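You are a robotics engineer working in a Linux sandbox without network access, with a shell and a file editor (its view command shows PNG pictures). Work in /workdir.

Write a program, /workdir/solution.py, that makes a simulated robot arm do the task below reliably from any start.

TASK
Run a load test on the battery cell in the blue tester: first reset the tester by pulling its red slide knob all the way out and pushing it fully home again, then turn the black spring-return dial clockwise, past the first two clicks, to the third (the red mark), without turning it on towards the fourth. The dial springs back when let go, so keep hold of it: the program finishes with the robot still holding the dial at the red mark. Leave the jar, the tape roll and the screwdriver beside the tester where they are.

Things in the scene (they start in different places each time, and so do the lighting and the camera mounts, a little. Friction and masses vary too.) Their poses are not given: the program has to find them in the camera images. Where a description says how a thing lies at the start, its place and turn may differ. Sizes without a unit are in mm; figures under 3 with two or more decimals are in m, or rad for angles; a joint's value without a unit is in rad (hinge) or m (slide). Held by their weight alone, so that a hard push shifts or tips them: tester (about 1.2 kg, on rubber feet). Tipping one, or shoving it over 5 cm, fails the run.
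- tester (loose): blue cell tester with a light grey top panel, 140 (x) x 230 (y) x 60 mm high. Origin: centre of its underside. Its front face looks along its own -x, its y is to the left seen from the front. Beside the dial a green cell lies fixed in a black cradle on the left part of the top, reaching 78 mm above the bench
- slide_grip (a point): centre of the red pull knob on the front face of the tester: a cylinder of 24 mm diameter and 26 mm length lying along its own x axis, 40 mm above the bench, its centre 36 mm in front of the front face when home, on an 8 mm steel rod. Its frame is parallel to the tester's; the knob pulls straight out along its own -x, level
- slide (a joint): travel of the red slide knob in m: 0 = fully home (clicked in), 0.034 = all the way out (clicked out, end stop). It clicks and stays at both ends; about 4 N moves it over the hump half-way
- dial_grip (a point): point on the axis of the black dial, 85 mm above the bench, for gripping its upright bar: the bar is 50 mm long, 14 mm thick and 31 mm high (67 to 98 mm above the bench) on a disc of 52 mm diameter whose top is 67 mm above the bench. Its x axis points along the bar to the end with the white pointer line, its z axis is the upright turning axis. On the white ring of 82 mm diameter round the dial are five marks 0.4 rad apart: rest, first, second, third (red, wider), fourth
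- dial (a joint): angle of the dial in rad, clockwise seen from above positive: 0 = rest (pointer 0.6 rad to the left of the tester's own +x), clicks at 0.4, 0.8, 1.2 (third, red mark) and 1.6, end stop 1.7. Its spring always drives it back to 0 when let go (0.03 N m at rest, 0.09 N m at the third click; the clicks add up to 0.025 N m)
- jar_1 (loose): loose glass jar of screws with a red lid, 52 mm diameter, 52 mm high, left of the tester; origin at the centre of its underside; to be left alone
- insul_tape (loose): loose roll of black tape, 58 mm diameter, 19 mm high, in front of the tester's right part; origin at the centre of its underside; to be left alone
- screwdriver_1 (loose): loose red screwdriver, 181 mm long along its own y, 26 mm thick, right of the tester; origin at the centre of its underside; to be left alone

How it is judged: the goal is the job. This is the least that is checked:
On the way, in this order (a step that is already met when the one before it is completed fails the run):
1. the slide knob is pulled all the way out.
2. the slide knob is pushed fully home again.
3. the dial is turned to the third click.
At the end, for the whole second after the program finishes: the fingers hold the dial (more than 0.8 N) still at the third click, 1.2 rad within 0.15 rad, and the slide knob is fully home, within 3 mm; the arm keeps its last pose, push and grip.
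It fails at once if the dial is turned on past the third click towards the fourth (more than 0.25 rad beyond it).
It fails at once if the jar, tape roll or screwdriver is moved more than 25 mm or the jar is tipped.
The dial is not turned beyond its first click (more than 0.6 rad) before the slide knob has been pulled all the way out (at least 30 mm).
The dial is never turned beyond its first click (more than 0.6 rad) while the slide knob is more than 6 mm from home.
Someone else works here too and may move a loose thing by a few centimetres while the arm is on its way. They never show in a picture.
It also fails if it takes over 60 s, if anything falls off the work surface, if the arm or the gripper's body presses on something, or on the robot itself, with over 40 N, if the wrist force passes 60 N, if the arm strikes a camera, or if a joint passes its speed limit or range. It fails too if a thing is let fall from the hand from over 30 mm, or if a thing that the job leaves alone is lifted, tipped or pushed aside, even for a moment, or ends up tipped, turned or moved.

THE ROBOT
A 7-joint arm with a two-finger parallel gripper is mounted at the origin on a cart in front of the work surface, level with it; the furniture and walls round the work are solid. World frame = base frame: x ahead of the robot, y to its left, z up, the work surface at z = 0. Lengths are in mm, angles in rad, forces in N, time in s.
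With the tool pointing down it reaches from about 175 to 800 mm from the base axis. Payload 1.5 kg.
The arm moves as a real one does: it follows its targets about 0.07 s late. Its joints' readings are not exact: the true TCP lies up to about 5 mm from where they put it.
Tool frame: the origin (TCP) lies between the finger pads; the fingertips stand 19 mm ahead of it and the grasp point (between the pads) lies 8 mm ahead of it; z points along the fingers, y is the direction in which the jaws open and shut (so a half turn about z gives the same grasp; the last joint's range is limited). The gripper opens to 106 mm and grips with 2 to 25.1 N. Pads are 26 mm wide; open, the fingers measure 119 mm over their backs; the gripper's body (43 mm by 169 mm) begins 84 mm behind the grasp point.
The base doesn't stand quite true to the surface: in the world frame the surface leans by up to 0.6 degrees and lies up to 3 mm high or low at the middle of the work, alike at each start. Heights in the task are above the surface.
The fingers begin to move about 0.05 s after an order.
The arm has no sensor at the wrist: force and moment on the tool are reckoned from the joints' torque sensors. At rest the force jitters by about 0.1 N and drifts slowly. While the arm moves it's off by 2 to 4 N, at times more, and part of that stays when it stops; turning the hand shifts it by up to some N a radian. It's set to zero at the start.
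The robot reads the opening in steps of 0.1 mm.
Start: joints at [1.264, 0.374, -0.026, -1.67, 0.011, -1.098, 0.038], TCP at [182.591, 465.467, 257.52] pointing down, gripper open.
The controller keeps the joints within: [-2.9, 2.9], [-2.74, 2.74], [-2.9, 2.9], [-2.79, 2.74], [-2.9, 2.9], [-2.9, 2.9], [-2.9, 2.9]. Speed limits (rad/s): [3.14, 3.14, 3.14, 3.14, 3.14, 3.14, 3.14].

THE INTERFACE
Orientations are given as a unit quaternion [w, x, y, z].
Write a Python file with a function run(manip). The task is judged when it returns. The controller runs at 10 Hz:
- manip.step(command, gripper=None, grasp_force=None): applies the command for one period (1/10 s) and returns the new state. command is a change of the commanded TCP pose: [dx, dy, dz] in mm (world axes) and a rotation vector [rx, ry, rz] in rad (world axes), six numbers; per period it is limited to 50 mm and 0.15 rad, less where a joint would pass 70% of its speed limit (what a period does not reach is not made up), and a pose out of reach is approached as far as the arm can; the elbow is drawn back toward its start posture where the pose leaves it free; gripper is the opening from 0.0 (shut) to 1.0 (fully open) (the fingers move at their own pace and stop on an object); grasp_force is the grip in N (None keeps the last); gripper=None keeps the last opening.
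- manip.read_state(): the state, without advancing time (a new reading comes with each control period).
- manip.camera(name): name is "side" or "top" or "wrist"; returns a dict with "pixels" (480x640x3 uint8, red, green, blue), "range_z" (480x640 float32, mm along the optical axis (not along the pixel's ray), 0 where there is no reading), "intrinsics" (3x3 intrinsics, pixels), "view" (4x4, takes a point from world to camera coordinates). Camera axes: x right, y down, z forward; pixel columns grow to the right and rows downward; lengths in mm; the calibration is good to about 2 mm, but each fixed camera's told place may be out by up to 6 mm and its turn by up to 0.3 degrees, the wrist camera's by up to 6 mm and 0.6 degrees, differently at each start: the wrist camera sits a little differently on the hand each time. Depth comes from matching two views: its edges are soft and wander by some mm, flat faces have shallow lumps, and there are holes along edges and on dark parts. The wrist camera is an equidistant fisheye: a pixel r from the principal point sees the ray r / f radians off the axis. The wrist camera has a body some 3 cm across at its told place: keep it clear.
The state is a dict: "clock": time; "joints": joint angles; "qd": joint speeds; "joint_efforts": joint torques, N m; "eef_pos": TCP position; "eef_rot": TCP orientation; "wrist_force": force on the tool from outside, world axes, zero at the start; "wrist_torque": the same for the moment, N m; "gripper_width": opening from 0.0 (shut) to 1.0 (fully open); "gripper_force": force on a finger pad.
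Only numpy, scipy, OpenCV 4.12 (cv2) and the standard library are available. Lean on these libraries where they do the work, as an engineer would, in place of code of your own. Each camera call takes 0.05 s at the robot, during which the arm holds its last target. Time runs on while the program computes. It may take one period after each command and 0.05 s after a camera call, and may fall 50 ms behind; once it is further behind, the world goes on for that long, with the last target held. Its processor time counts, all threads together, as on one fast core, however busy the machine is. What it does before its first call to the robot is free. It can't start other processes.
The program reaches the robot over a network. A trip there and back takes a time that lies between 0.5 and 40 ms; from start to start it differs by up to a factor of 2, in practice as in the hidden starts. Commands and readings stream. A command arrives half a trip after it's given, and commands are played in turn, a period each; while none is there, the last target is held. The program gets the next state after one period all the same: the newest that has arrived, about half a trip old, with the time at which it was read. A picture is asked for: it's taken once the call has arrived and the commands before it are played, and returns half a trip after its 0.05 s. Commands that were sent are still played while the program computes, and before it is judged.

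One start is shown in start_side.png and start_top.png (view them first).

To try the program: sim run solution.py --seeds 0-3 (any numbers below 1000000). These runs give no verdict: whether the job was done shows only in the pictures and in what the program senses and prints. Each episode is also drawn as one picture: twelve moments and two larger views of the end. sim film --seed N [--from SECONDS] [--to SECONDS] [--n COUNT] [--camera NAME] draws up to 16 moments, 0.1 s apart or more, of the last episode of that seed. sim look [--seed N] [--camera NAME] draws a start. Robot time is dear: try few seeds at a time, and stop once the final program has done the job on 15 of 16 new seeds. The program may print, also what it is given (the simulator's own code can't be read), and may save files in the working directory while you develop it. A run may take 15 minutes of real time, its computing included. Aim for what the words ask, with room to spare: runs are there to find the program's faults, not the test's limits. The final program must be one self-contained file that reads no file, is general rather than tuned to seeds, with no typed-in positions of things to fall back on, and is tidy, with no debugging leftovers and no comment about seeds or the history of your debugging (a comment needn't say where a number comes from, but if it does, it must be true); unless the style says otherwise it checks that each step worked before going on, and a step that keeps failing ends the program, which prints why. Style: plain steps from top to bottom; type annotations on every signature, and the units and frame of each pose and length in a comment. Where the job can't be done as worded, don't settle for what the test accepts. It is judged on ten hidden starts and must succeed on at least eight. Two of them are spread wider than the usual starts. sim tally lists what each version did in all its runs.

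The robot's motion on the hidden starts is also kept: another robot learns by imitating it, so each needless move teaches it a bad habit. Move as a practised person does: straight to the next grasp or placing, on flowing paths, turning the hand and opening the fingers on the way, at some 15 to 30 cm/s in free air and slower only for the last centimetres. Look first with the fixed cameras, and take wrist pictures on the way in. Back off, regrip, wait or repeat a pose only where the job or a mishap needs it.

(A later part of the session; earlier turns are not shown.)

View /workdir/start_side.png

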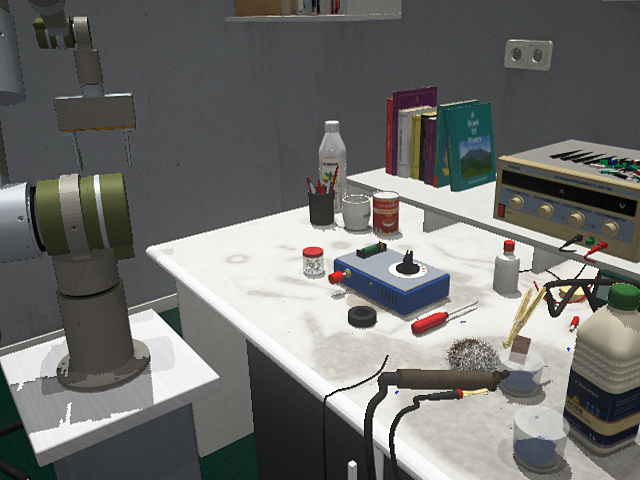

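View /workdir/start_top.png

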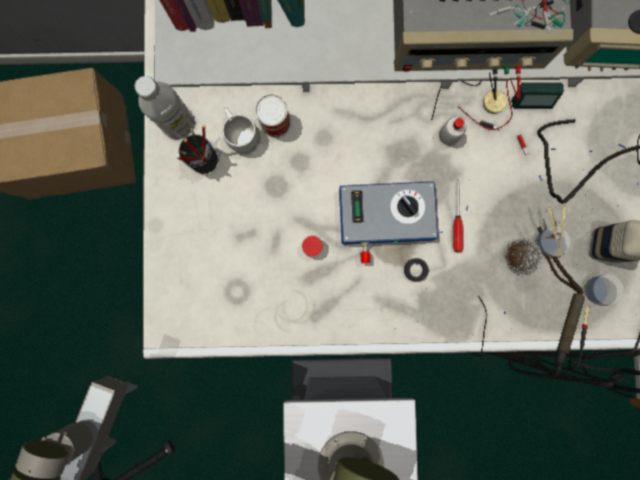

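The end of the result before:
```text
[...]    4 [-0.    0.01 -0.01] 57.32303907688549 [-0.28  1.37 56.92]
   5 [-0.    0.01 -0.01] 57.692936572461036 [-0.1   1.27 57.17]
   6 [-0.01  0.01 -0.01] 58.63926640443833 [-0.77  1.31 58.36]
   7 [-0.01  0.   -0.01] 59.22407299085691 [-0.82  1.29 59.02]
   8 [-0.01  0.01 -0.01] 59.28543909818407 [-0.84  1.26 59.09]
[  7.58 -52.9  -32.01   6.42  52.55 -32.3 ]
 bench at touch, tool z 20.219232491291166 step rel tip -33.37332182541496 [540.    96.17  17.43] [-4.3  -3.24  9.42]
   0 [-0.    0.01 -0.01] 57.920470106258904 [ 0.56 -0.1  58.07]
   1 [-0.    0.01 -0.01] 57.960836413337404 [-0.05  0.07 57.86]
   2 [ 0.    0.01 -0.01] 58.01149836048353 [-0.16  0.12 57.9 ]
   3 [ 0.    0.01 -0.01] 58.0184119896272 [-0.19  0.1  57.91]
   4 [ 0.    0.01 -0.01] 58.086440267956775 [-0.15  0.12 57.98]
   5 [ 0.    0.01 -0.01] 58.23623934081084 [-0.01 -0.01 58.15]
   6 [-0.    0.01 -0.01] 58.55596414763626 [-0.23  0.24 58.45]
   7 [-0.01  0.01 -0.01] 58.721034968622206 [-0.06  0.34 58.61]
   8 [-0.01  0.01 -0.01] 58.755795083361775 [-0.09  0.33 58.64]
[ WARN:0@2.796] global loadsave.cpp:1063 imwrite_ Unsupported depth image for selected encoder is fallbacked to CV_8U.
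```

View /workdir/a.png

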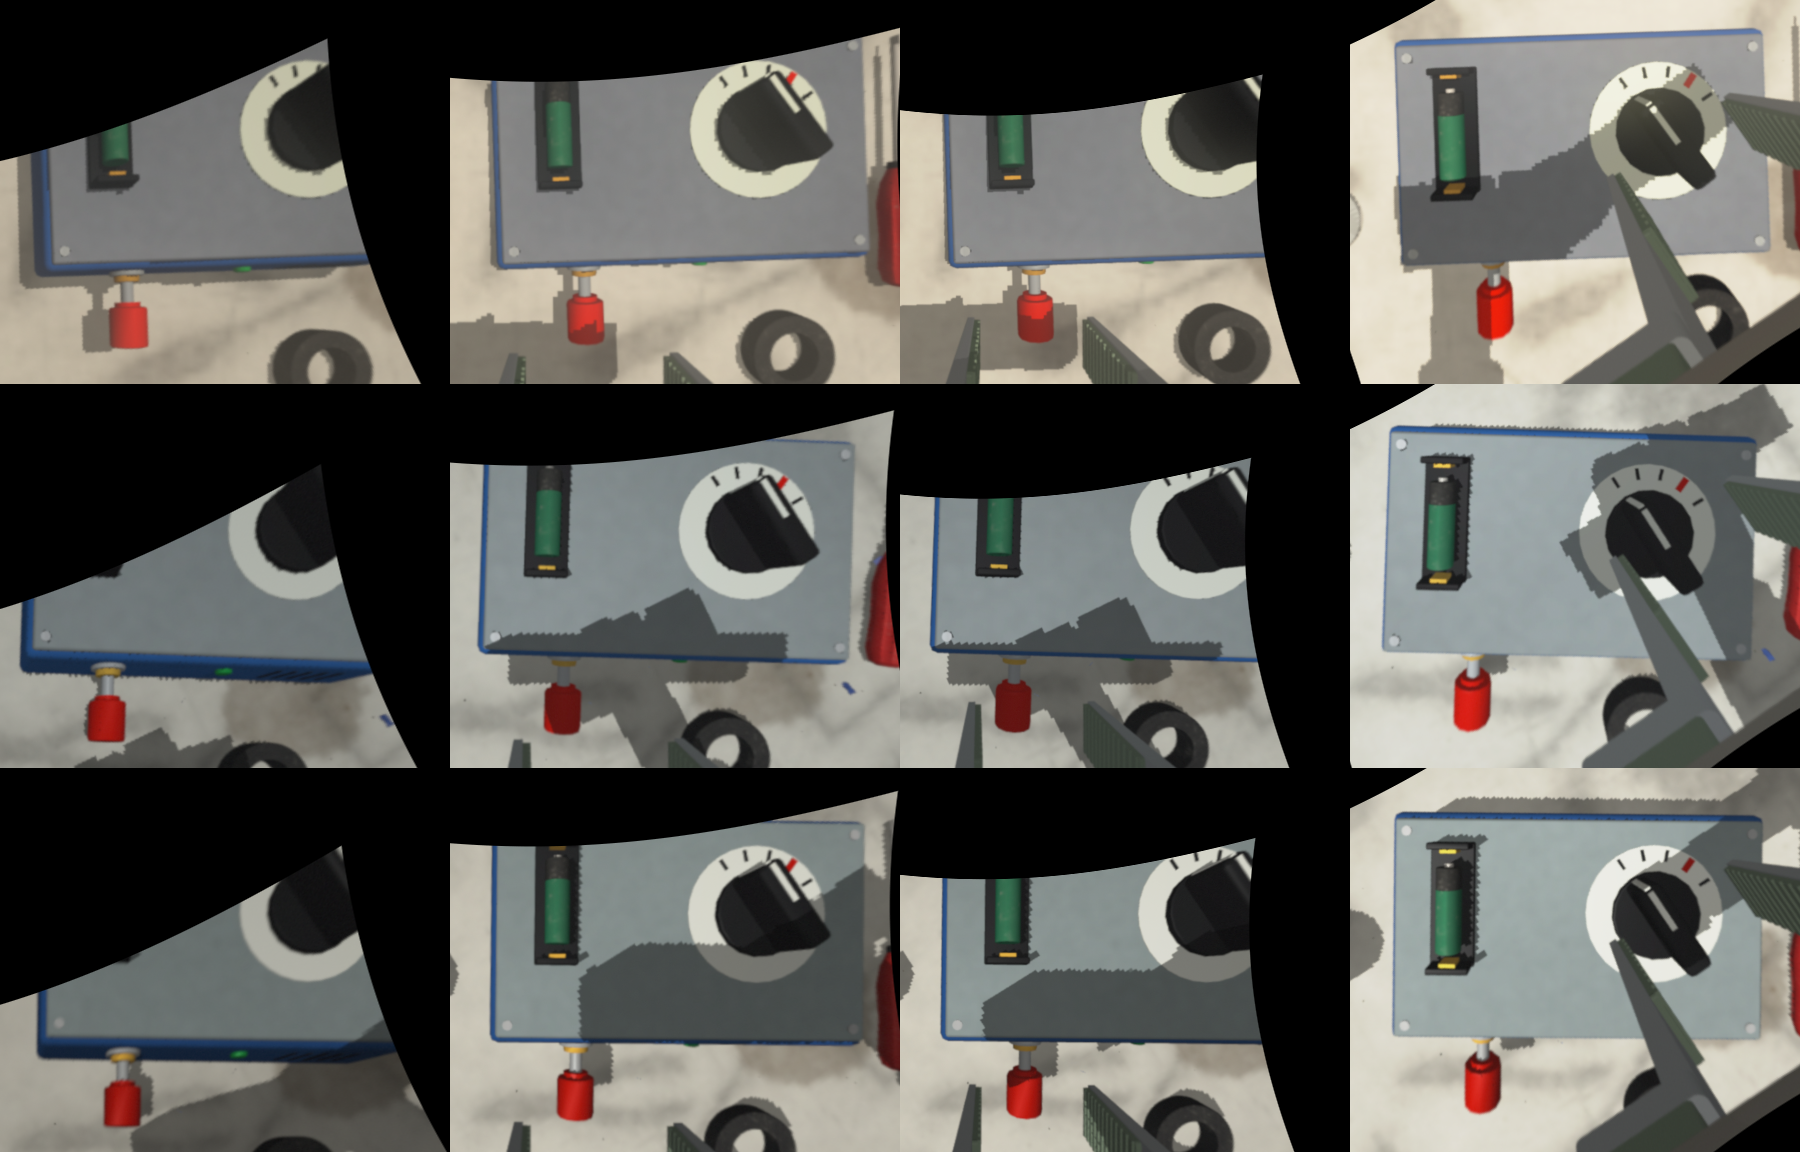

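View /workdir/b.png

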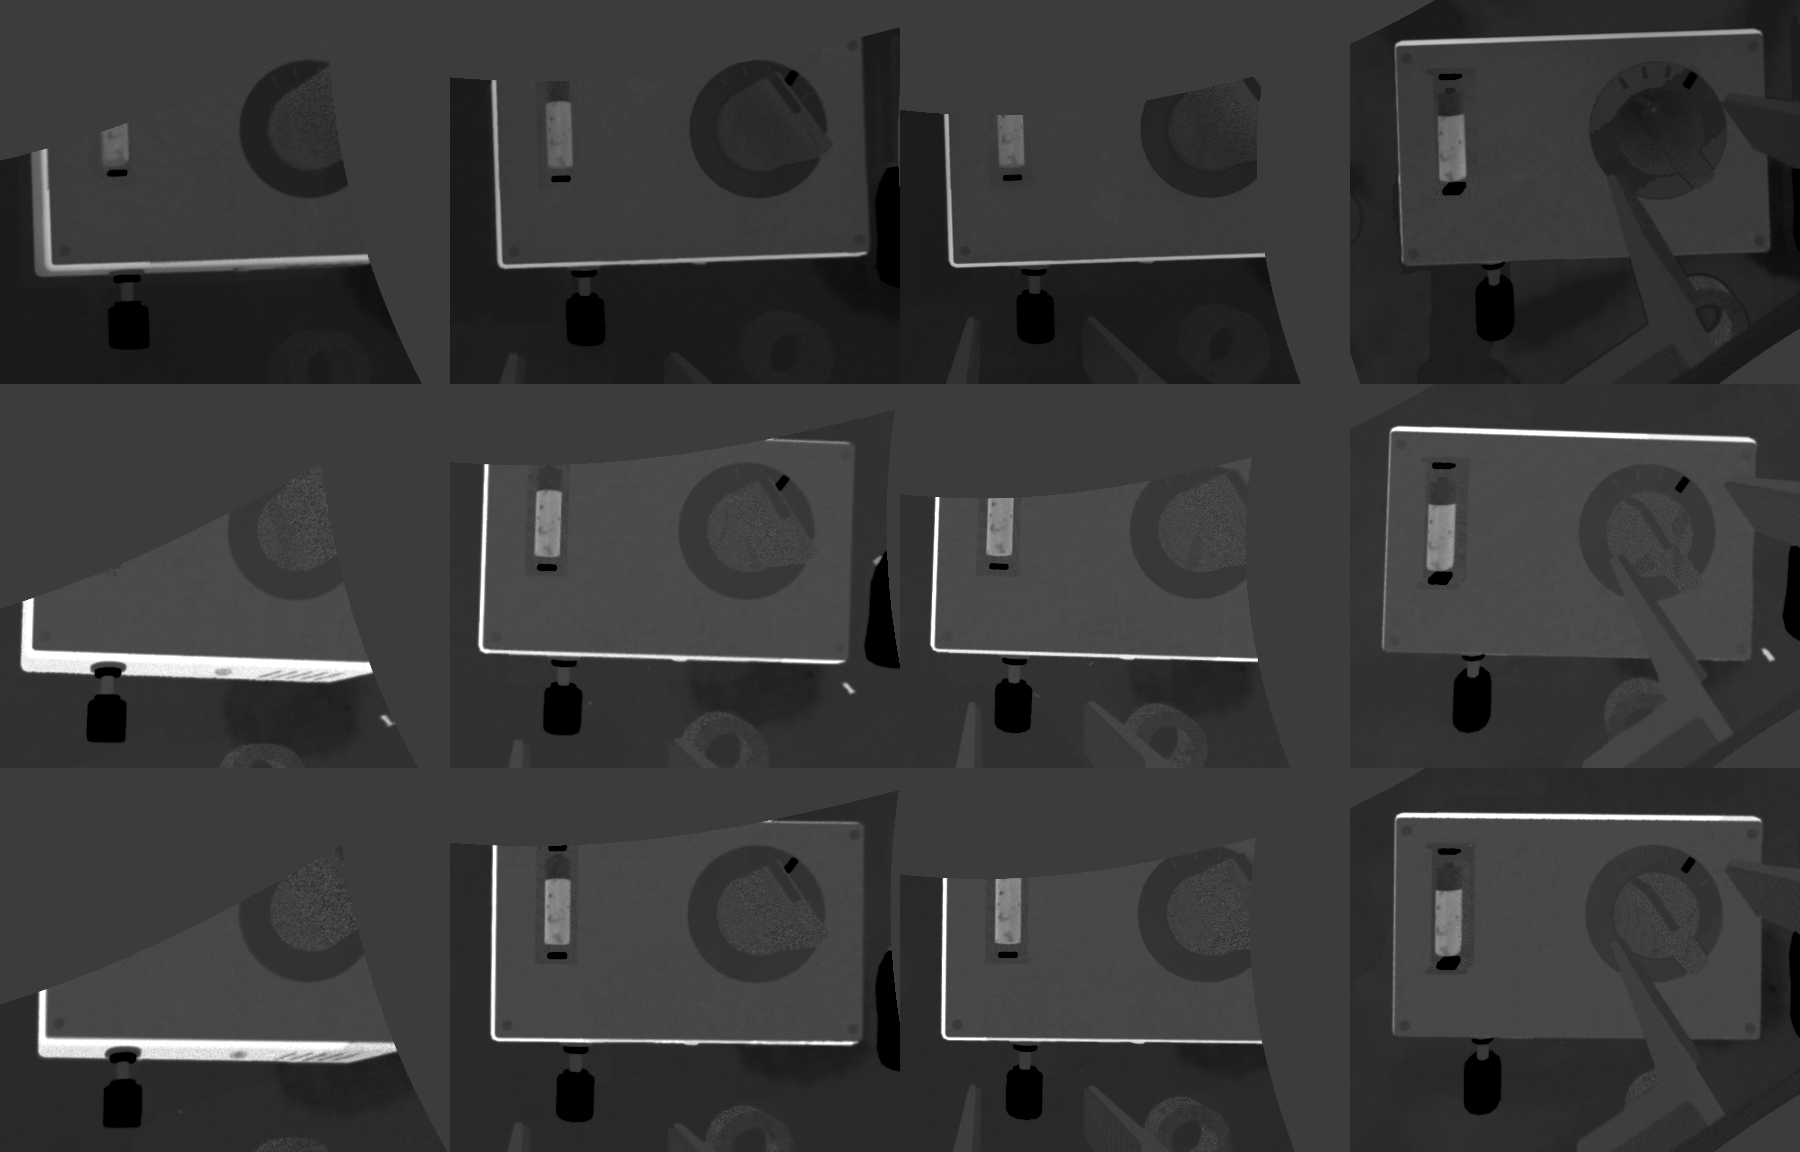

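```bash
cd /workdir; cat > solution.py <<'E'
"""Load test on the cell tester: reset the slide knob, then hold the dial at the red mark.

Lengths are in mm, angles in rad, forces in N, times in s.
World frame: the robot's base, z up.
Tester frame: origin at the centre of its underside, front face towards -x, z up.
Tool frame: origin at the TCP, z along the fingers, jaws along y, camera on the +x side.
A frame is a 4x4 matrix that takes its own coordinates to the world's.
A hand pose is [x, y, z, yaw]: the TCP in the world frame with the fingers pointing down,
and the heading of the tool's x axis. A hand velocity is the same per second.
"""
from __future__ import annotations

from dataclasses import dataclass
from typing import Any

import cv2
import numpy as np
from scipy.interpolate import CubicHermiteSpline
from scipy.ndimage import gaussian_filter1d, map_coordinates
from scipy.optimize import least_squares
from scipy.spatial.transform import Rotation

# The tester (mm, tester frame; dial angles in rad).
BOX_HALF = (70.0, 115.0)  # half sizes of the case along x and y
PANEL_HALF = (66.0, 111.0)  # the same for the grey panel inside the blue rim
PANEL_Z = 60.0
KNOB_X, KNOB_Z = -106.0, 40.0  # centre of the knob when home
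KNOB_DIAMETER, KNOB_LENGTH = 24.0, 26.0
SLIDE_TRAVEL = 34.0
DIAL_Z = 85.0
BAR_THICKNESS = 14.0
RING_RADIUS = 41.0
DIAL_REST_HEADING = 0.6  # pointer at rest, anticlockwise from the tester's x
THIRD_CLICK = 1.2  # clockwise from rest

# The gripper (mm, tool frame).
FULL_OPENING = 106.0
FINGERTIP_Z = 19.0
GRASP_Z = 8.0
PAD_EDGE_X = 13.0  # the pads' edge on the camera's side
PAD_HEEL_Z = -33.3  # the step where a pad begins on its finger

# The motion.
PERIOD = 0.1  # s
FREE_SPEED = 210.0  # mm/s, mean speed of a move in free air
NEAR_SPEED = 75.0  # mm/s, mean speed of the last stretch to a grasp
SLIDE_SPEED = 45.0  # mm/s, mean speed with the knob in hand
TURN_SPEED = 0.8  # rad/s, mean speed of turning the hand
SINKING = np.array([0.0, 0.0, -100.0, 0.0])  # hand velocity at the last look before a grasp
AT_REST = np.zeros(4)
BUMP_FORCE = 25.0  # N, change of wrist force that cuts a move short
TRIES = 3


class StepFailed(Exception):
    """A step of the job could not be done; the message says why."""


@dataclass(frozen=True)
class Handle:
    """How to take hold of one of the tester's controls."""

    name: str
    height: float  # mm, tester frame: where the grasp point goes
    hover: float  # mm the hand stands above the grasp at the last look
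    heading: float  # rad, tester frame: direction of the tool's x axis
    width: float  # mm between the pads when it is held
    opening: float  # mm between the pads on the way in and out
    grip: float  # N


KNOB = Handle("slide knob", KNOB_Z, 58.0, 0.0, KNOB_DIAMETER, 42.0, 15.0)
DIAL = Handle("dial", DIAL_Z, 42.0, DIAL_REST_HEADING, BAR_THICKNESS, 42.0, 20.0)


# ---------------------------------------------------------------- geometry


def transform(frame: np.ndarray, points: np.ndarray) -> np.ndarray:
    """Apply a 4x4 matrix to points (..., 3), in mm."""
    return points @ frame[:3, :3].T + frame[:3, 3]


def planar_frame(x: float, y: float, yaw: float) -> np.ndarray:
    """The frame shifted by x, y (mm) and turned by yaw (rad) about z."""
    frame = np.eye(4)
    frame[:3, :3] = Rotation.from_rotvec([0.0, 0.0, yaw]).as_matrix()
    frame[:2, 3] = x, y
    return frame


def heading(frame: np.ndarray) -> float:
    """Direction of a frame's x axis seen from above (rad, world frame)."""
    return float(np.arctan2(frame[1, 0], frame[0, 0]))


def grasp_pose(tester: np.ndarray, handle: Handle, place: np.ndarray) -> np.ndarray:
    """Hand pose that holds a handle whose x, y (mm, tester frame) is `place`."""
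    tcp = transform(tester, np.array([*place, handle.height + GRASP_Z]))
    return np.array([*tcp, heading(tester) + handle.heading])


def raised(pose: np.ndarray, height: float) -> np.ndarray:
    """The hand pose `height` mm above `pose`."""
    return pose + [0.0, 0.0, height, 0.0]


# ---------------------------------------------------------------- vision


class Picture:
    """One colour and depth picture, with the camera's frame (mm, world)."""

    def __init__(self, shot: dict[str, Any], fisheye: bool) -> None:
        self.pixels = shot["pixels"]
        self.depth = shot["range_z"]
        self.focal = np.diag(shot["intrinsics"])[:2]
        self.centre = shot["intrinsics"][:2, 2]
        self.camera = np.linalg.inv(shot["view"])
        self.fisheye = fisheye

    def points(self, stride: int, near: float = 0.0, far: float = np.inf) -> np.ndarray:
        """Points (n, 3; mm, world frame) whose depth is between `near` and `far` mm."""
        depth = self.depth[::stride, ::stride]
        rows, columns = np.nonzero((depth > near) & (depth < far))
        rays = (np.column_stack([columns, rows]) * stride - self.centre) / self.focal
        if self.fisheye:
            angle = np.maximum(np.linalg.norm(rays, axis=1, keepdims=True), 1e-9)
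            rays *= np.tan(angle) / angle
        rays = np.column_stack([rays, np.ones(len(rays))])
        return transform(self.camera, rays * depth[rows, columns, None])

    def colours(self, frame: np.ndarray, x: np.ndarray, y: np.ndarray, z: float) -> np.ndarray:
        """Log of red, green, blue seen at a 2-D array of points (mm, in `frame`).

        Differences of logs do not change in a shadow. Points out of view come back black.
        """
        grid = np.dstack(np.broadcast_arrays(x, y, z))
        seen = transform(np.linalg.inv(self.camera) @ frame, grid)
        rays = seen[..., :2] / seen[..., 2:]
        if self.fisheye:
            slope = np.maximum(np.linalg.norm(rays, axis=2, keepdims=True), 1e-9)
            rays *= np.arctan(slope) / slope
        where = (rays * self.focal + self.centre).astype(np.float32)
        return np.log(cv2.remap(self.pixels, where, None, cv2.INTER_LINEAR).astype(np.float32) + 8.0)


def commonest(values: np.ndarray) -> float:
    """The value (mm) round which `values` lie densest."""
    counts, edges = np.histogram(values, np.arange(values.min() - 1.0, values.max() + 1.0, 0.2))
    return float(edges[np.argmax(gaussian_filter1d(counts.astype(float), 3.5))] + 0.1)


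def wrist_camera_error(picture: Picture, tool: np.ndarray) -> np.ndarray:
    """By how much (mm, tool frame) the wrist camera misplaces the fully open finger pads."""
    x, y, z = transform(np.linalg.inv(tool), picture.points(1, 80.0, 200.0)).T
    errors = []
    for pad_y in (-FULL_OPENING / 2, FULL_OPENING / 2):
        pad = (abs(y - pad_y) < 14.0) & (abs(x) < 25.0) & (z > -20.0) & (z < 8.0)
        if pad.sum() < 200:
            raise StepFailed("the wrist camera does not see the finger pads")
        error_x = commonest(x[pad]) - PAD_EDGE_X
        middle = abs(x - error_x) < 8.0
        face_y = np.median(y[pad & middle])
        heel = middle & (abs(y - face_y) < 5.0) & (abs(z - PAD_HEEL_Z) < 12.0)
        errors.append([error_x, face_y - pad_y, commonest(z[heel]) - PAD_HEEL_Z])
    return np.mean(errors, axis=0)


def match_box(points: np.ndarray, around: np.ndarray, reach: float, turn: float) -> np.ndarray:
    """Rough tester frame: where its outline best fits the heights of `points` (mm, world).

    The search covers `reach` mm and `turn` rad to either side of the frame `around`.
    """
    cell, border = 4.0, 4  # mm, cells
    inside = np.ones([round(2 * half / cell) for half in BOX_HALF], np.float32)
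    template = np.pad(inside, border, constant_values=-1.0)
    size = int(2 * (reach + BOX_HALF[1]) / cell) + 2 * border
    local = transform(np.linalg.inv(around), points)
    local = local[np.all(abs(local[:, :2]) < 0.71 * size * cell, axis=1)]
    votes = np.where(abs(local[:, 2] - PANEL_Z - 5.0) < 22.0, 1.0, -1.0)
    best_score, best = 0.0, None
    for yaw in np.arange(-turn, turn + 0.01, 0.05):
        turned = planar_frame(0.0, 0.0, yaw)
        cells = np.floor(local[:, :2] @ turned[:2, :2] / cell + size / 2).astype(int)
        on_map = np.all((cells >= 0) & (cells < size), axis=1)
        tally = np.bincount(cells[on_map] @ [size, 1], votes[on_map], size * size)
        plan = np.sign(tally).reshape(size, size).astype(np.float32)
        _, score, _, (column, row) = cv2.minMaxLoc(cv2.matchTemplate(plan, template, cv2.TM_CCORR))
        if score > best_score:
            x, y = (np.array([row, column]) + (np.array(template.shape) - size) / 2) * cell
            best_score, best = score, around @ turned @ planar_frame(x, y, 0.0)
    if best_score < 0.1 * inside.size:
        raise StepFailed("the tester is not in view")
    return best


def level_on_panel(points: np.ndarray, tester: np.ndarray) -> np.ndarray:
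    """The tester frame, raised and tilted so that its panel lies on `points` (mm, world)."""
    local = transform(np.linalg.inv(tester), points)
    over_panel = np.all(abs(local[:, :2]) < np.array(PANEL_HALF) - 8.0, axis=1)
    panel = local[over_panel & (abs(local[:, 2] - PANEL_Z) < 20.0)]
    if len(panel) < 100:
        raise StepFailed("too little of the tester's panel is in view")
    basis = np.column_stack([panel[:, :2], np.ones(len(panel))])
    plane = np.array([0.0, 0.0, np.median(panel[:, 2])])
    for band in (4.0, 2.0):  # mm
        close = abs(basis @ plane - panel[:, 2]) < band
        plane = np.linalg.lstsq(basis[close], panel[close, 2])[0]
    change = np.eye(4)
    change[:3, :3] = Rotation.from_rotvec([plane[1], -plane[0], 0.0]).as_matrix()
    change[:3, 3] = [0.0, 0.0, plane[2]] - change[:3, 2] * PANEL_Z
    return tester @ change


def fit_rim(picture: Picture, tester: np.ndarray) -> np.ndarray:
    """The tester frame, shifted and turned onto the edges where grey panel meets blue rim."""
    across = np.arange(-13.0, 13.0, 0.25)  # mm outwards from the expected edge
    rows, gaps = [], []
    for axis, sign in ((0, -1.0), (0, 1.0), (1, -1.0), (1, 1.0)):
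        along = np.arange(10.0 - PANEL_HALF[1 - axis], PANEL_HALF[1 - axis] - 10.0, 2.0)
        grid = [sign * (PANEL_HALF[axis] + across[None, :]), along[:, None]]
        colour = picture.colours(tester, grid[axis], grid[1 - axis], PANEL_Z)
        blueness = colour[..., 2] - colour[..., :2].max(axis=2)
        blue = blueness - np.median(blueness[:, :8], axis=1, keepdims=True) > 0.2
        found = blue.sum(axis=1) >= 4
        for offset, first in zip(along[found], blue[found].argmax(axis=1)):
            rows.append([1.0, 0.0, -offset] if axis == 0 else [0.0, 1.0, offset])
            gaps.append(sign * across[first])
    if len(gaps) < 20:
        raise StepFailed("the tester's blue rim is not in view")
    # The weak extra rows keep the rough place along any direction that no edge fixes.
    system = np.vstack([rows, 0.05 * np.eye(3)])
    target = np.concatenate([gaps, np.zeros(3)])
    change = np.zeros(3)
    for loss in ("soft_l1", "cauchy"):
        change = least_squares(lambda p: system @ p - target, change, lambda p: system.copy(),
                               loss=loss, f_scale=0.5, x_scale=[1.0, 1.0, 0.01]).x
    return tester @ planar_frame(*change)


def refind_tester(picture: Picture, tester: np.ndarray) -> np.ndarray:
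    """The tester frame from a wrist picture, allowing for its having been moved a little."""
    points = picture.points(4, 100.0, 600.0)
    points = points[points[:, 2] < transform(tester, np.array([0.0, 0.0, PANEL_Z + 12.0]))[2]]
    return fit_rim(picture, level_on_panel(points, match_box(points, tester, 70.0, 0.35)))


def is_red(colour: np.ndarray) -> np.ndarray:
    """Which of these log colours are red."""
    return colour[..., 0] - colour[..., 1:].max(axis=-1) > 0.45


def find_knob(picture: Picture, tester: np.ndarray) -> np.ndarray:
    """x, y (mm, tester frame) of the knob's centre when home."""
    x = np.arange(KNOB_X - SLIDE_TRAVEL - 25.0, KNOB_X + 25.0, 1.0)
    y = np.arange(-BOX_HALF[1] - 20.0, BOX_HALF[1] + 20.0, 0.5)
    red = is_red(picture.colours(tester, x[:, None], y[None, :], KNOB_Z))
    _, _, stats, centres = cv2.connectedComponentsWithStats(red.astype(np.uint8))
    areas = 0.5 * stats[1:, cv2.CC_STAT_AREA]  # mm^2
    centres_y = y[0] + 0.5 * centres[1:, 0]
    misfit = abs(np.log(areas / (KNOB_DIAMETER * KNOB_LENGTH)))
    misfit[abs(centres_y) > BOX_HALF[1] - KNOB_DIAMETER / 2] = np.inf
    if not np.any(misfit < 0.7):
        raise StepFailed("the red knob is not in view")
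    return np.array([KNOB_X, centres_y[np.argmin(misfit)]])


def find_dial(picture: Picture, tester: np.ndarray) -> np.ndarray:
    """x, y (mm, tester frame) of the dial's axis: the centre of the white ring's outer edge."""
    x, y = (np.arange(-half, half, 1.0) for half in PANEL_HALF)
    light = picture.colours(tester, x[:, None], y[None, :], PANEL_Z).mean(axis=2)
    light = cv2.GaussianBlur(light, (0, 0), 0.8)
    slope_x, slope_y = np.gradient(light)
    strength = np.maximum(np.hypot(slope_x, slope_y), 0.05)

    # Every edge votes for the point one ring radius away on its brighter side.
    span = np.arange(-RING_RADIUS - 2.0, RING_RADIUS + 3.0, dtype=np.float32)
    dx, dy = np.meshgrid(span, span, indexing="ij")
    circle = (abs(np.hypot(dx, dy) - RING_RADIUS) < 1.5) / np.float32(RING_RADIUS)
    votes = -sum(cv2.matchTemplate(slope / strength, circle * d, cv2.TM_CCORR)
                 for slope, d in ((slope_x, dx), (slope_y, dy)))
    _, score, _, (column, row) = cv2.minMaxLoc(votes)
    if score < 0.3 * np.count_nonzero(circle):
        raise StepFailed("the dial's white ring is not in view")
    centre = np.array([row, column]) + span[-1]

    # A circle through the steepest fall in brightness along each spoke.
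    angles = np.linspace(0.0, 2 * np.pi, 120, endpoint=False)
    spokes = np.array([np.cos(angles), np.sin(angles)])
    radii = RING_RADIUS + np.arange(-4.0, 4.0, 0.2)
    profiles = map_coordinates(light, centre[:, None, None] + spokes[..., None] * radii, mode="nearest")
    edge = centre + (spokes * radii[np.gradient(profiles, axis=1).argmin(axis=1)]).T
    fit = least_squares(lambda p: np.linalg.norm(edge - p[:2], axis=1) - p[2],
                        [*centre, RING_RADIUS], loss="cauchy", f_scale=0.4)
    return fit.x[:2] + [x[0], y[0]]


def slide_position(picture: Picture, tester: np.ndarray, knob: np.ndarray) -> float:
    """How far (mm) the knob is pulled out, from where its top line ends, seen from over it."""
    home_end = KNOB_X - KNOB_LENGTH / 2
    out = np.arange(-15.0, SLIDE_TRAVEL + 15.0, 0.25)
    y = knob[1] + np.arange(-2.0, 2.5, 1.0)
    colour = picture.colours(tester, home_end - out[:, None], y[None, :], KNOB_Z + KNOB_DIAMETER / 2)
    red = is_red(colour).mean(axis=1) > 0.5
    if not red.any():
        raise StepFailed("the red knob is not in view between the fingers")
    return float(out[red].max())


# ---------------------------------------------------------------- the arm


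class Arm:
    """The hand's motion, grip and camera."""

    def __init__(self, manip: Any) -> None:
        self.manip = manip
        self.state = manip.read_state()
        self.target = self.pose()  # the commanded hand pose
        self.velocity = AT_REST  # the commanded hand velocity
        self.opening = FULL_OPENING  # mm, commanded
        self.grip = KNOB.grip  # N, commanded
        self.camera_error = wrist_camera_error(Picture(manip.camera("wrist"), True), self.tool())

    def tool(self) -> np.ndarray:
        """The tool frame as the joints read it (mm, world)."""
        frame = np.eye(4)
        frame[:3, :3] = Rotation.from_quat(self.state["eef_rot"], scalar_first=True).as_matrix()
        frame[:3, 3] = self.state["eef_pos"]
        return frame

    def pose(self) -> np.ndarray:
        """The hand pose as the joints read it."""
        return np.array([*self.state["eef_pos"], heading(self.tool())])

    def width(self) -> float:
        """Distance between the pads (mm)."""
        return float(self.state["gripper_width"] * FULL_OPENING)

    def holds(self, handle: Handle) -> bool:
        """Whether the pads press on something as wide as the handle."""
        return self.state["gripper_force"] > 0.5 * handle.grip and abs(self.width() - handle.width) < 2.5

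    def look(self) -> Picture:
        """A wrist picture, placed so that it agrees with the fingers."""
        picture = Picture(self.manip.camera("wrist"), True)
        picture.camera[:3, 3] -= self.tool()[:3, :3] @ self.camera_error
        return picture

    def step(self, change: np.ndarray) -> None:
        """Change the commanded hand pose for one period."""
        self.state = self.manip.step([*change[:3], 0.0, 0.0, change[3]],
                                     gripper=self.opening / FULL_OPENING, grasp_force=self.grip)

    def move(self, goal: np.ndarray, speed: float, exit_velocity: np.ndarray = AT_REST) -> bool:
        """Flow to the hand pose `goal` at a mean `speed` (mm/s); False if cut short by a bump."""
        way = goal - self.target
        periods = max(3, round(max(np.linalg.norm(way[:3]) / speed, abs(way[3]) / TURN_SPEED) / PERIOD))
        path = CubicHermiteSpline([0.0, periods * PERIOD], [self.target, goal], [self.velocity, exit_velocity])
        force = np.array(self.state["wrist_force"])
        for pose in path(PERIOD * np.arange(1, periods + 1)):
            self.step(pose - self.target)
            self.target = pose
            if np.linalg.norm(self.state["wrist_force"] - force) > BUMP_FORCE:
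                self.step(self.pose() - self.target)
                self.target, self.velocity = self.pose(), AT_REST
                return False
        self.velocity = exit_velocity
        return True

    def close_on(self, handle: Handle) -> bool:
        """Take up the arm's small standing error while shutting the fingers; True if they hold."""
        self.opening, self.grip = 0.0, handle.grip
        self.step((self.target - self.pose()) * [1.0, 1.0, 0.0, 1.0])
        for _ in range(8):
            self.step(AT_REST)
            if self.holds(handle):
                return True
        return False

    def release(self, handle: Handle) -> None:
        """Open the fingers until they are clear of the handle."""
        self.opening = handle.opening
        for _ in range(8):
            self.step(AT_REST)
            if self.width() > handle.width + 3.0:
                return
        raise StepFailed(f"the fingers do not open from the {handle.name}")


# ---------------------------------------------------------------- the job


def find_handle(picture: Picture, tester: np.ndarray, handle: Handle) -> np.ndarray:
    """x, y (mm, tester frame) of a handle."""
    return find_knob(picture, tester) if handle is KNOB else find_dial(picture, tester)


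def take_hold(arm: Arm, tester: np.ndarray, handle: Handle, place: np.ndarray) -> tuple[np.ndarray, np.ndarray]:
    """Come down on a handle expected at `place` (mm, tester frame), looking on the way, and grip it.

    Returns the tester frame and the handle's place as last seen.
    """
    arm.opening = handle.opening
    for _ in range(TRIES + 1):
        arm.move(raised(grasp_pose(tester, handle, place), handle.hover), 0.7 * FREE_SPEED, SINKING)
        picture = arm.look()
        tester = refind_tester(picture, tester)
        place = find_handle(picture, tester, handle)
        grasp = grasp_pose(tester, handle, place)
        aside = np.linalg.norm((grasp - arm.target)[:2])
        if aside > 12.0 or abs(grasp[3] - arm.target[3]) > 0.2:
            print(f"the {handle.name} is {aside:.0f} mm from where it was: moving over")
            arm.velocity = AT_REST
            continue
        if arm.move(grasp, NEAR_SPEED) and arm.close_on(handle):
            return tester, place
        print(f"no hold on the {handle.name} (opening {arm.width():.1f} mm): backing off")
        arm.release(handle)
        arm.move(raised(grasp, handle.hover + 20.0), 0.7 * FREE_SPEED)
    raise StepFailed(f"could not take hold of the {handle.name}")


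def work_slide(arm: Arm, tester: np.ndarray, knob: np.ndarray, start: float, end: float) -> np.ndarray:
    """Move the held knob from `start` to `end` (mm out from home); returns the tester frame."""
    position = start
    for _ in range(TRIES):
        yaw = heading(tester)
        arm.move(arm.target + (position - end) * np.array([np.cos(yaw), np.sin(yaw), 0.0, 0.0]), SLIDE_SPEED)
        arm.step(AT_REST)
        picture = arm.look()
        tester = refind_tester(picture, tester)
        position = slide_position(picture, tester, knob)
        print(f"slide at {position:.1f} mm, wanted {end:.0f} mm")
        if (end - position) * np.sign(end - start) < 1.5:
            return tester
        if not arm.holds(KNOB):
            raise StepFailed("the slide knob slipped out of the fingers")
    raise StepFailed(f"the slide knob stays at {position:.1f} mm instead of {end:.0f} mm")


def turn_dial(arm: Arm, tester: np.ndarray) -> None:
    """Turn the held dial clockwise from rest to the third click, and keep it there."""
    angle = 0.0
    for _ in range(TRIES):
        arm.move(arm.target - [0.0, 0.0, 0.0, THIRD_CLICK - angle], NEAR_SPEED)
        arm.step(AT_REST)
        if not arm.holds(DIAL):
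            raise StepFailed("the dial slipped in the fingers")
        tester = refind_tester(arm.look(), tester)
        angle = heading(tester) + DIAL_REST_HEADING - arm.pose()[3]
        print(f"dial at {angle:.3f} rad, wanted {THIRD_CLICK} rad")
        if abs(angle - THIRD_CLICK) < 0.05:
            return
    raise StepFailed(f"the dial stays at {angle:.2f} rad instead of {THIRD_CLICK} rad")


def load_test(manip: Any) -> None:
    """The job, step by step."""
    # Find the tester and its controls from above, searching all within the arm's reach.
    arm = Arm(manip)
    overview = Picture(manip.camera("top"), False)
    points = overview.points(1)
    tester = match_box(points, planar_frame(500.0, 0.0, 0.0), 350.0, np.pi / 2)
    tester = level_on_panel(points, tester)
    knob, dial = find_knob(overview, tester), find_dial(overview, tester)

    # Swing over towards the knob, and see on the way in whether the tester is still there.
    arm.opening = KNOB.opening
    hover = raised(grasp_pose(tester, KNOB, knob), KNOB.hover)
    inwards = (hover - arm.target) * [1.0, 1.0, 0.0, 0.0]
    inwards /= np.linalg.norm(inwards)
    arm.move(raised(hover - 45.0 * inwards, 60.0), FREE_SPEED, 130.0 * inwards + SINKING)
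    tester = refind_tester(arm.look(), tester)

    # Reset the tester: knob all the way out, then fully home.
    tester, knob = take_hold(arm, tester, KNOB, knob)
    tester = work_slide(arm, tester, knob, 0.0, SLIDE_TRAVEL)
    tester = work_slide(arm, tester, knob, SLIDE_TRAVEL, 0.0)
    arm.release(KNOB)

    # Rise clear of the case, arch over to the dial and turn it.
    over = raised(grasp_pose(tester, DIAL, dial), DIAL.hover) - arm.target
    arm.move(arm.target + over * [0.12, 0.12, 0.85, 0.15], 0.6 * FREE_SPEED, over * [0.8, 0.8, 1.8, 0.8])
    tester, dial = take_hold(arm, tester, DIAL, dial)
    turn_dial(arm, tester)


def run(manip: Any) -> None:
    """Do the load test, or stop where it fails and say why."""
    try:
        load_test(manip)
        print("done: tester reset, dial held at the red mark")
    except StepFailed as failure:
        print(f"stopped: {failure}")
E
cat > t.py <<'E'
import pickle,glob,time,numpy as np,cv2
cv2.setNumThreads(1)
from solution import *
np.set_printoptions(suppress=True,linewidth=200,precision=2)
def TT(s):
    T=np.eye(4);T[:3,:3]=Rotation.from_quat(s['eef_rot'],scalar_first=True).as_matrix();T[:3,3]=s['eef_pos'];return T
def tr(f,*a):
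    try: return f(*a)
    except StepFailed as e: return np.array([np.nan]*2)
def top(c):
    t=time.process_time();o=Picture(c,False);p=o.points(1);T=level_on_panel(p,match_box(p,planar_frame(500,0,0),350,np.pi/2))
    print('top',T[:3,3],round(heading(T),3),tr(find_knob,o,T),tr(find_dial,o,T),time.process_time()-t);return T
for f in sorted(glob.glob('data/cap*')): top(pickle.load(open(f,'rb'))['top'])
for f in sorted(glob.glob('data/fly*')):
    d=pickle.load(open(f,'rb'));T0=top(d['top']);t=time.process_time();e=wrist_camera_error(Picture(d['w0'],True),TT(d['s0']));print(e,time.process_time()-t)
    for c,s,_ in d['pics'][:9]:
        p=Picture(c,True);p.camera[:3,3]-=TT(s)[:3,:3]@e
        t=time.process_time();T=refind_tester(p,T0@planar_frame(*np.random.uniform(-1,1,3)*[45,45,.25]));t1=time.process_time();k=tr(find_knob,p,T);t2=time.process_time();dl=tr(find_dial,p,T);t3=time.process_time()
        print(T[:3,3],round(heading(T),4),k,dl,transform(T,np.r_[k,40]),transform(T,np.r_[dl,85]),slide_position(p,T,k),np.array([t1-t,t2-t1,t3-t2])*1000)
E
OMP_NUM_THREADS=1 python3 t.py
```

```text
top [647.95 -51.37   5.85] -0.621 [-106.     51.59] [  9.48 -48.84] 1.484433858
top [626.54   9.42  11.88] -0.021 [-106.    61.8] [  8.08 -42.78] 1.45861516
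top [595.82  63.27   3.56] 0.029 [-106.     60.81] [  7.69 -46.14] 1.467119636
top [643.44 -77.18   6.01] -0.471 [-106.     61.88] [  6.36 -43.93] 1.4848606679999996
top [561.54  32.57  -0.52] -0.271 [-106.     61.82] [  5.16 -45.04] 1.514285278
top [628.91 126.49  -2.17] -0.421 [-106.     60.48] [ 10.93 -46.43] 1.320666847
top [596.2   63.05   4.06] 0.029 [-106.     60.89] [  7.55 -46.1 ] 0.9874392179999987
[-3.72 -4.76 -0.17] 0.010148606999999643
[596.34  58.79  -3.21] 0.0206 [-106.     58.51] [ 10.85 -46.5 ] [489.15 114.9   37.06] [608.13  12.08  81.55] -1.0 [45.61 10.28 19.58]
[596.57  58.46  -2.84] 0.0206 [-106.     59.42] [ 10.54 -46.17] [489.34 115.43  37.46] [608.    11.98  81.88] -0.75 [44.38  8.63 20.53]
[596.72  58.51  -2.64] 0.0199 [-106.     59.52] [ 10.36 -46.1 ] [489.53 115.63  37.7 ] [607.94  12.04  82.05] -0.75 [46.84  8.2  16.41]
[596.56  58.26  -2.67] 0.02 [-106.     59.75] [ 10.43 -45.87] [489.46 115.61  37.92] [608.06  12.03  82.  ] -1.0 [46.34  9.56 14.37]
[596.73  57.8   -2.52] 0.0194 [-106.     59.91] [ 10.41 -45.67] [489.57 115.39  37.81] [608.    11.82  82.2 ] -0.75 [53.81  8.13 18.45]
[597.08  57.47  -2.28] 0.0186 [-106.     59.84] [  8.15 -44.68] [489.95 115.09  37.95] [605.99  12.47  82.47] -0.5 [50.39  8.09 15.93]
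[596.19  58.06  -1.6 ] 0.0215 [-106.     60.58] [  9.88 -45.2 ] [488.99 116.08  38.98] [607.21  12.54  83.1 ] -0.75 [43.17  8.21 14.3 ]
[596.11  60.48  -1.15] 0.0209 [-106.     58.12] [  9.68 -47.51] [488.99 116.11  39.42] [606.93  12.61  83.51] -0.75 [48.09  8.52 20.05]
[596.28  58.36  -1.07] 0.0206 [-106.    60.1] [  9.66 -45.59] [489.12 116.    39.44] [606.99  12.44  83.63] -0.75 [49.07  8.07 15.36]
top [643.11 -76.78   5.17] -0.471 [-106.     61.78] [  6.56 -43.97] 1.0259381229999995
[-4.49  1.16 -0.79] 0.006835587999999504
[636.3  -69.47  -3.86] -0.4742 [-106.     59.36] [  9.16 -44.68] [568.99  31.31  37.03] [ 623.82 -114.31   80.63] -0.5 [48.38 11.45 20.57]
[636.99 -70.13  -3.12] -0.4739 [-106.     59.94] [ 10.28 -45.59] [569.86  31.03  37.98] [ 624.99 -116.53   81.22] -0.75 [44.06  9.15 14.24]
[637.14 -70.09  -2.73] -0.4731 [-106.     59.81] [ 10.17 -45.7 ] [569.84  30.89  38.35] [ 624.97 -116.57   81.58] -1.25 [44.06  8.13 13.57]
[637.03 -70.32  -2.74] -0.4732 [-106.     60.07] [ 10.14 -45.44] [569.87  30.87  38.42] [ 624.96 -116.61   81.54] -1.25 [41.68 10.2  16.43]
[637.   -70.77  -2.64] -0.4728 [-106.     60.03] [ 10.08 -45.44] [569.77  30.4   38.4 ] [ 624.88 -116.95   81.69] -1.25 [44.2   8.26 14.66]
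[636.59 -71.62  -2.47] -0.4755 [-106.     60.13] [  9.93 -44.72] [569.67  29.85  38.48] [ 624.52 -117.     81.9 ] -1.25 [46.14  8.39 15.89]
[635.72 -69.96  -1.17] -0.4732 [-106.     60.47] [ 10.09 -44.94] [568.93  31.57  40.36] [ 624.21 -115.83   83.15] -1.25 [48.22  8.22 16.16]
[635.38 -70.19  -0.52] -0.472 [-106.     60.98] [  9.81 -44.68] [568.74  31.7   41.1 ] [ 623.87 -115.74   83.81] -1.0 [63.07 10.69 18.69]
[635.45 -70.58  -0.42] -0.4727 [-106.     60.96] [  9.81 -44.64] [568.87  31.34  41.19] [ 623.94 -116.07   83.91] -1.25 [48.29 11.08 15.13]
top [644.01 -54.28   5.63] -0.571 [-106.    61.5] [  9.08 -44.77] 1.034523501999999
[-6.1  -0.16  1.11] 0.007784712999999499
[636.39 -54.2   -1.81] -0.5858 [-106.     59.35] [  8.75 -44.56] [580.82  53.96  37.83] [618.94 -95.94  83.27] -0.5 [57.07 11.58 20.46]
[636.85 -53.71  -1.9 ] -0.5835 [-106.     59.94] [ 10.27 -45.32] [581.39  54.69  38.15] [620.41 -97.25  83.06] -0.75 [52.16  8.41 15.03]
[637.19 -53.06  -1.82] -0.5813 [-106.     59.66] [  9.92 -45.72] [581.34  54.97  38.23] [620.32 -96.79  83.13] -0.75 [49.32 11.52 20.44]
[637.   -53.2   -1.82] -0.5809 [-106.     59.82] [  9.88 -45.47] [581.2   54.95  38.24] [620.29 -96.69  83.15] -0.75 [57.39  9.2  22.12]
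[636.96 -53.44  -1.74] -0.5814 [-106.    60.1] [  9.78 -44.99] [581.36  54.97  38.28] [620.38 -96.46  83.23] -1.0 [58.77 11.59 16.55]
[636.79 -53.7   -1.62] -0.5828 [-106.     59.99] [  9.12 -43.12] [581.31  54.73  38.39] [620.68 -94.72  83.38] -0.75 [63.68  8.5  23.6 ]
[637.44 -53.42  -1.26] -0.5764 [-106.     60.88] [  9.9  -44.82] [581.73  55.31  38.94] [621.27 -96.57  83.65] -1.5 [52.64 10.25 13.2 ]
[637.66 -52.64  -1.1 ] -0.5794 [-106.     61.16] [  9.71 -44.53] [582.32  56.48  38.99] [621.14 -95.41  83.75] -1.5 [44.78  7.92 14.48]
[637.26 -53.28  -1.09] -0.5799 [-106.     61.77] [  9.73 -43.88] [582.32  56.39  38.97] [621.11 -95.49  83.77] -1.5 [46.9   7.92 13.93]
```

```bash
cd /workdir; python3 - <<'E'
s=open('solution.py').read()
a=s.index("    cell, border = 4.0, 4");b=s.index("    local = transform(np.linalg.inv(around), points)")
s=s[:a]+'''    cell = 4.0  # mm
    box, surround = (57, 35), (65, 43)  # cells along y and x: the case, and it with a border
    size = int(2 * (reach + BOX_HALF[1]) / cell) + 8
'''+s[b:]
s=s.replace('''        _, score, _, (column, row) = cv2.minMaxLoc(cv2.matchTemplate(plan, template, cv2.TM_CCORR))
''','''        within, overall = (cv2.boxFilter(plan, -1, shape, normalize=False, borderType=cv2.BORDER_CONSTANT)
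                           for shape in (box, surround))
        _, score, _, (column, row) = cv2.minMaxLoc(within - (overall - within))
''')
s=s.replace("x, y = (np.array([row, column]) + (np.array(template.shape) - size) / 2) * cell","x, y = (np.array([row, column]) + 0.5 - size / 2) * cell")
s=s.replace("0.1 * inside.size","0.1 * np.prod(box)")
s=s.replace('''    points = overview.points(1)
    tester = match_box(points, planar_frame(500.0, 0.0, 0.0), 350.0, np.pi / 2)
    tester = level_on_panel(points, tester)
''','''    tester = match_box(overview.points(2), planar_frame(500.0, 0.0, 0.0), 300.0, np.pi / 2, 5.0)
''')
s=s.replace("reach: float, turn: float) -> np.ndarray:","reach: float, turn: float, cell: float) -> np.ndarray:")
s=s.replace('''either side of the frame `around`.
''','''either side of the frame `around`,
    on a plan of `cell` mm squares: the case should be at panel height and a border round it not.
''')
s=s.replace('''    cell = 4.0  # mm
    box, surround = (57, 35), (65, 43)  # cells along y and x: the case, and it with a border
''','''    box, surround = ([2 * int((half + border) / cell) + 1 for half in BOX_HALF[::-1]] for border in (0.0, 16.0))
''')
s=s.replace("70.0, 0.35)","70.0, 0.35, 4.0)").replace("PANEL_Z + 12.0]))","PANEL_Z + 18.0]))")
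open('solution.py','w').write(s)
t=open('t.py').read()
t=t.replace("p=o.points(1);T=level_on_panel(p,match_box(p,planar_frame(500,0,0),350,np.pi/2))","T=match_box(o.points(2),planar_frame(500,0,0),300,np.pi/2,5.)")
open('t.py','w').write(t)
E
OMP_NUM_THREADS=1 python3 t.py
cat > tail.py <<'E'

import pickle as _pk, time as _tm
_run = run
class _Spy:
    def __init__(s,m): s.m=m; s.log=[]; s.pics=[]
    def read_state(s): return s.m.read_state()
    def step(s,c,gripper=None,grasp_force=None):
        st=s.m.step(c,gripper=gripper,grasp_force=grasp_force); s.log.append((np.array(c),gripper,st)); return st
    def camera(s,n):
        c=s.m.camera(n); s.pics.append((n,c,s.log[-1][2] if s.log else s.m.read_state())); return c
_rf=refind_tester
def refind_tester(p,t):
    r=_rf(p,t); d=np.linalg.inv(t)@r
    print('  refind',r[:3,3].round(1),round(heading(r),3),'change',d[:3,3].round(1),round(heading(d),3)); return r
def run(m):
    s=_Spy(m)
    try:
        _run(s)
        for _ in range(3): s.step(np.zeros(6))
        s.camera('wrist')
    finally:
        n='data/run_%d.pkl'%(_tm.time()*1000); print(n); _pk.dump(dict(log=s.log,pics=s.pics),open(n,'wb'))
E
cat solution.py tail.py > dev.py; sim run dev.py --seeds 0-2
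```

```text
top [645.88 -55.05   0.  ] -0.571 [-106.     61.39] [  7.57 -45.31] 0.3860245929999999
top [627.73   9.85   0.  ] -0.021 [-106.     61.58] [  8.3  -43.97] 0.377822259
top [600.63  65.47   0.  ] 0.029 [-106.     58.67] [  3.55 -48.78] 0.3823847279999999
top [642.2  -78.69   0.  ] -0.521 [-106.     58.35] [  9.22 -42.26] 0.381470513
top [563.29  31.73   0.  ] -0.271 [-106.     62.17] [  2.68 -44.54] 0.3769764799999997
top [632.93 128.03   0.  ] -0.371 [-106.     62.23] [  5.08 -49.99] 0.36835847899999985
top [600.63  65.47   0.  ] 0.029 [-106.     58.69] [  3.58 -48.75] 0.3815399549999996
[-3.72 -4.76 -0.17] 0.00976769700000002
[596.27  58.73  -3.2 ] 0.02 [-106.     58.45] [ 10.97 -46.41] [489.12 114.85  37.06] [608.16  12.11  81.56] -1.0 [44.63 12.25 22.42]
[596.59  58.49  -2.84] 0.0202 [-106.     59.33] [ 10.51 -46.21] [489.41 115.42  37.49] [608.01  11.97  81.87] -0.75 [49.48 12.21 21.99]
[596.72  58.37  -2.64] 0.0198 [-106.     59.64] [ 10.36 -45.94] [489.56 115.62  37.74] [607.98  12.05  82.04] -0.75 [48.05 12.16 22.03]
[596.59  58.32  -2.67] 0.0204 [-106.     59.73] [ 10.4  -45.93] [489.46 115.61  37.91] [608.07  12.04  82.01] -1.0 [52.22 12.18 21.72]
[596.85  58.04  -2.51] 0.0197 [-106.     59.62] [ 10.26 -45.9 ] [489.67 115.32  37.77] [607.96  11.85  82.22] -0.75 [54.06 12.08 21.14]
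[596.8   57.21  -2.29] 0.0189 [-106.     59.97] [  8.84 -43.99] [489.66 114.94  37.97] [606.42  12.91  82.46] -1.0 [54.96 12.09 31.24]
[596.2   58.07  -1.59] 0.0211 [-106.    60.5] [  9.9  -45.21] [489.02 116.06  38.97] [607.2   12.53  83.09] -0.75 [53.03 12.12 21.37]
[596.12  59.66  -1.16] 0.021 [-106.     59.06] [  9.66 -46.7 ] [488.99 116.21  39.46] [606.95  12.61  83.51] -0.75 [55.08 12.49 22.58]
[596.17  62.85  -1.04] 0.0206 [-106.     55.59] [  9.63 -50.1 ] [489.13 116.    39.51] [607.01  12.43  83.62] -0.75 [52.55  9.74 19.47]
top [643.69 -75.94   0.  ] -0.471 [-106.     60.58] [  6.99 -45.78] 0.30679370799999983
[-4.49  1.16 -0.79] 0.01062956500000034
[636.43 -69.55  -3.86] -0.474 [-106.     59.46] [  9.2 -44.5] [569.13  31.29  37.05] [ 624.03 -114.28   80.61] -0.25 [46.92 12.52 31.49]
[637.05 -70.1   -3.12] -0.4737 [-106.     59.86] [ 10.23 -45.63] [569.89  30.98  38.01] [ 625.03 -116.5    81.22] -0.5 [50.16 12.36 22.42]
[637.05 -70.32  -2.74] -0.4735 [-106.     60.01] [ 10.12 -45.45] [569.92  30.84  38.44] [ 625.   -116.59   81.56] -1.25 [55.5  12.41 23.15]
[637.18 -70.16  -2.74] -0.4733 [-106.     59.84] [ 10.04 -45.66] [569.94  30.83  38.46] [ 624.96 -116.61   81.54] -1.0 [66.76 10.86 20.38]
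[637.17 -70.43  -2.64] -0.4722 [-106.     59.75] [ 10.04 -45.84] [569.76  30.45  38.4 ] [ 624.88 -116.95   81.69] -1.25 [53.7   8.53 14.32]
[636.35 -71.6   -2.48] -0.4752 [-106.    60.2] [ 10.07 -44.64] [569.45  29.91  38.51] [ 624.49 -116.98   81.9 ] -1.5 [37.95  8.56 19.49]
[635.72 -69.99  -1.17] -0.4732 [-106.    60.5] [ 10.04 -44.91] [568.96  31.55  40.41] [ 624.22 -115.83   83.14] -1.25 [60.81 12.95 23.43]
[635.4  -70.04  -0.51] -0.4719 [-106.    60.8] [  9.92 -44.83] [568.65  31.69  41.07] [ 623.91 -115.74   83.83] -1.0 [61.94 12.27 22.85]
[637.08 -67.42  -0.38] -0.4723 [-106.     57.44] [  9.79 -48.22] [568.86  31.35  41.17] [ 623.95 -116.07   83.93] -1.25 [53.8  12.76 22.98]
top [645.88 -55.05   0.  ] -0.571 [-106.     61.39] [  7.59 -45.3 ] 0.32481253
[-6.1  -0.16  1.11] 0.009038284999999924
[636.27 -54.2   -1.82] -0.5857 [-106.     59.49] [  8.76 -44.62] [580.79  54.05  37.89] [618.82 -96.05  83.25] -0.5 [48.51 11.4  30.45]
[636.95 -53.67  -1.89] -0.5837 [-106.     59.77] [ 10.23 -45.41] [581.43  54.6   38.16] [620.43 -97.25  83.08] -0.75 [53.22 11.2  21.83]
[636.99 -53.3   -1.83] -0.582 [-106.     59.87] [  9.97 -45.41] [581.34  54.93  38.27] [620.34 -96.8   83.12] -0.75 [56.68 11.86 21.66]
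[636.99 -53.13  -1.83] -0.5811 [-106.     59.72] [  9.92 -45.52] [581.18  54.94  38.3 ] [620.31 -96.71  83.13] -0.75 [53.08 11.44 23.94]
[637.33 -53.11  -1.74] -0.5813 [-106.     59.62] [  9.6 -45.5] [581.49  54.89  38.34] [620.39 -96.47  83.23] -0.75 [44.27  8.49 15.55]
[637.19 -53.51  -1.62] -0.5808 [-106.     59.83] [  8.69 -43.75] [581.41  54.67  38.39] [620.47 -94.86  83.39] -0.75 [54.11 11.17 26.86]
[637.38 -53.32  -1.26] -0.5765 [-106.     60.82] [ 10.   -44.86] [581.64  55.36  38.95] [621.27 -96.57  83.64] -1.75 [47.45 10.89 19.17]
[637.68 -52.61  -1.09] -0.5795 [-106.     61.07] [  9.72 -44.55] [582.31  56.44  39.  ] [621.17 -95.41  83.76] -1.5 [53.93 11.49 15.36]
[637.61 -52.74  -1.1 ] -0.58 [-106.     61.14] [  9.73 -44.53] [582.35  56.41  38.99] [621.11 -95.51  83.76] -1.5 [50.79 11.59 23.45]
seed 0: ran (6.99 s, 0.08 s of it while the program computed)
  peaks (forces smoothed over 0.04 s; joint_speed as a share of its limit): {'wrist_N': 6.48, 'joint_speed': 0.18}
  printed:
      refind [637.3 -70.2  -3.2] -0.474 change [-8.5  4.9 -3.2] 0.047
      refind [637.2 -71.4  -2.6] -0.474 change [ 0.4 -1.1  0.6] 0.0
      refind [620.  -46.8  -1.9] -0.47 change [-26.5  14.    0.5] 0.004
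    stopped: the red knob is not in view between the fingers
    data/run_1799221005660.pkl
seed 1: ran (6.41 s, 0.1 s of it while the program computed)
  peaks (forces smoothed over 0.04 s; joint_speed as a share of its limit): {'wrist_N': 6.01, 'joint_speed': 0.17}
  printed:
      refind [596.3  58.5  -3. ] 0.02 change [-4.5 -6.8 -3. ] -0.009
      refind [596.9  57.6  -2.2] 0.02 change [ 0.6 -0.9  0.8] -0.0
      refind [568.2  71.   -1.6] 0.022 change [-28.5  14.    0.6] 0.002
    stopped: the red knob is not in view between the fingers
    data/run_1799221004823.pkl
seed 2: ran (8.48 s, 0.07 s of it while the program computed)
  peaks (forces smoothed over 0.04 s; joint_speed as a share of its limit): {'wrist_N': 6.9, 'joint_speed': 0.17}
  printed:
      refind [636.3 -53.6  -2. ] -0.583 change [-8.8 -4.  -2. ] -0.012
      refind [636.7 -53.9  -1.7] -0.582 change [0.4 0.  0.3] 0.001
      refind [615.4 -39.6  -1.2] -0.578 change [-25.6   0.2   0.5] 0.004
    slide at 7.0 mm, wanted 34 mm
      refind [592.7 -24.5  -1.2] -0.578 change [-27.2   0.2  -0.1] 0.0
    slide at 7.2 mm, wanted 34 mm
      refind [570.4 -10.   -1.2] -0.578 change [-26.6  -0.   -0.2] -0.0
    slide at 7.5 mm, wanted 34 mm
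    stopped: the slide knob stays at 7.5 mm instead of 34 mm
    data/run_1799221019457.pkl
seed 0 drawn, picture: /workdir/pics/film_12_0.png
seed 1 drawn, picture: /workdir/pics/film_12_1.png
seed 2 drawn, picture: /workdir/pics/film_12_2.png
3 run
```

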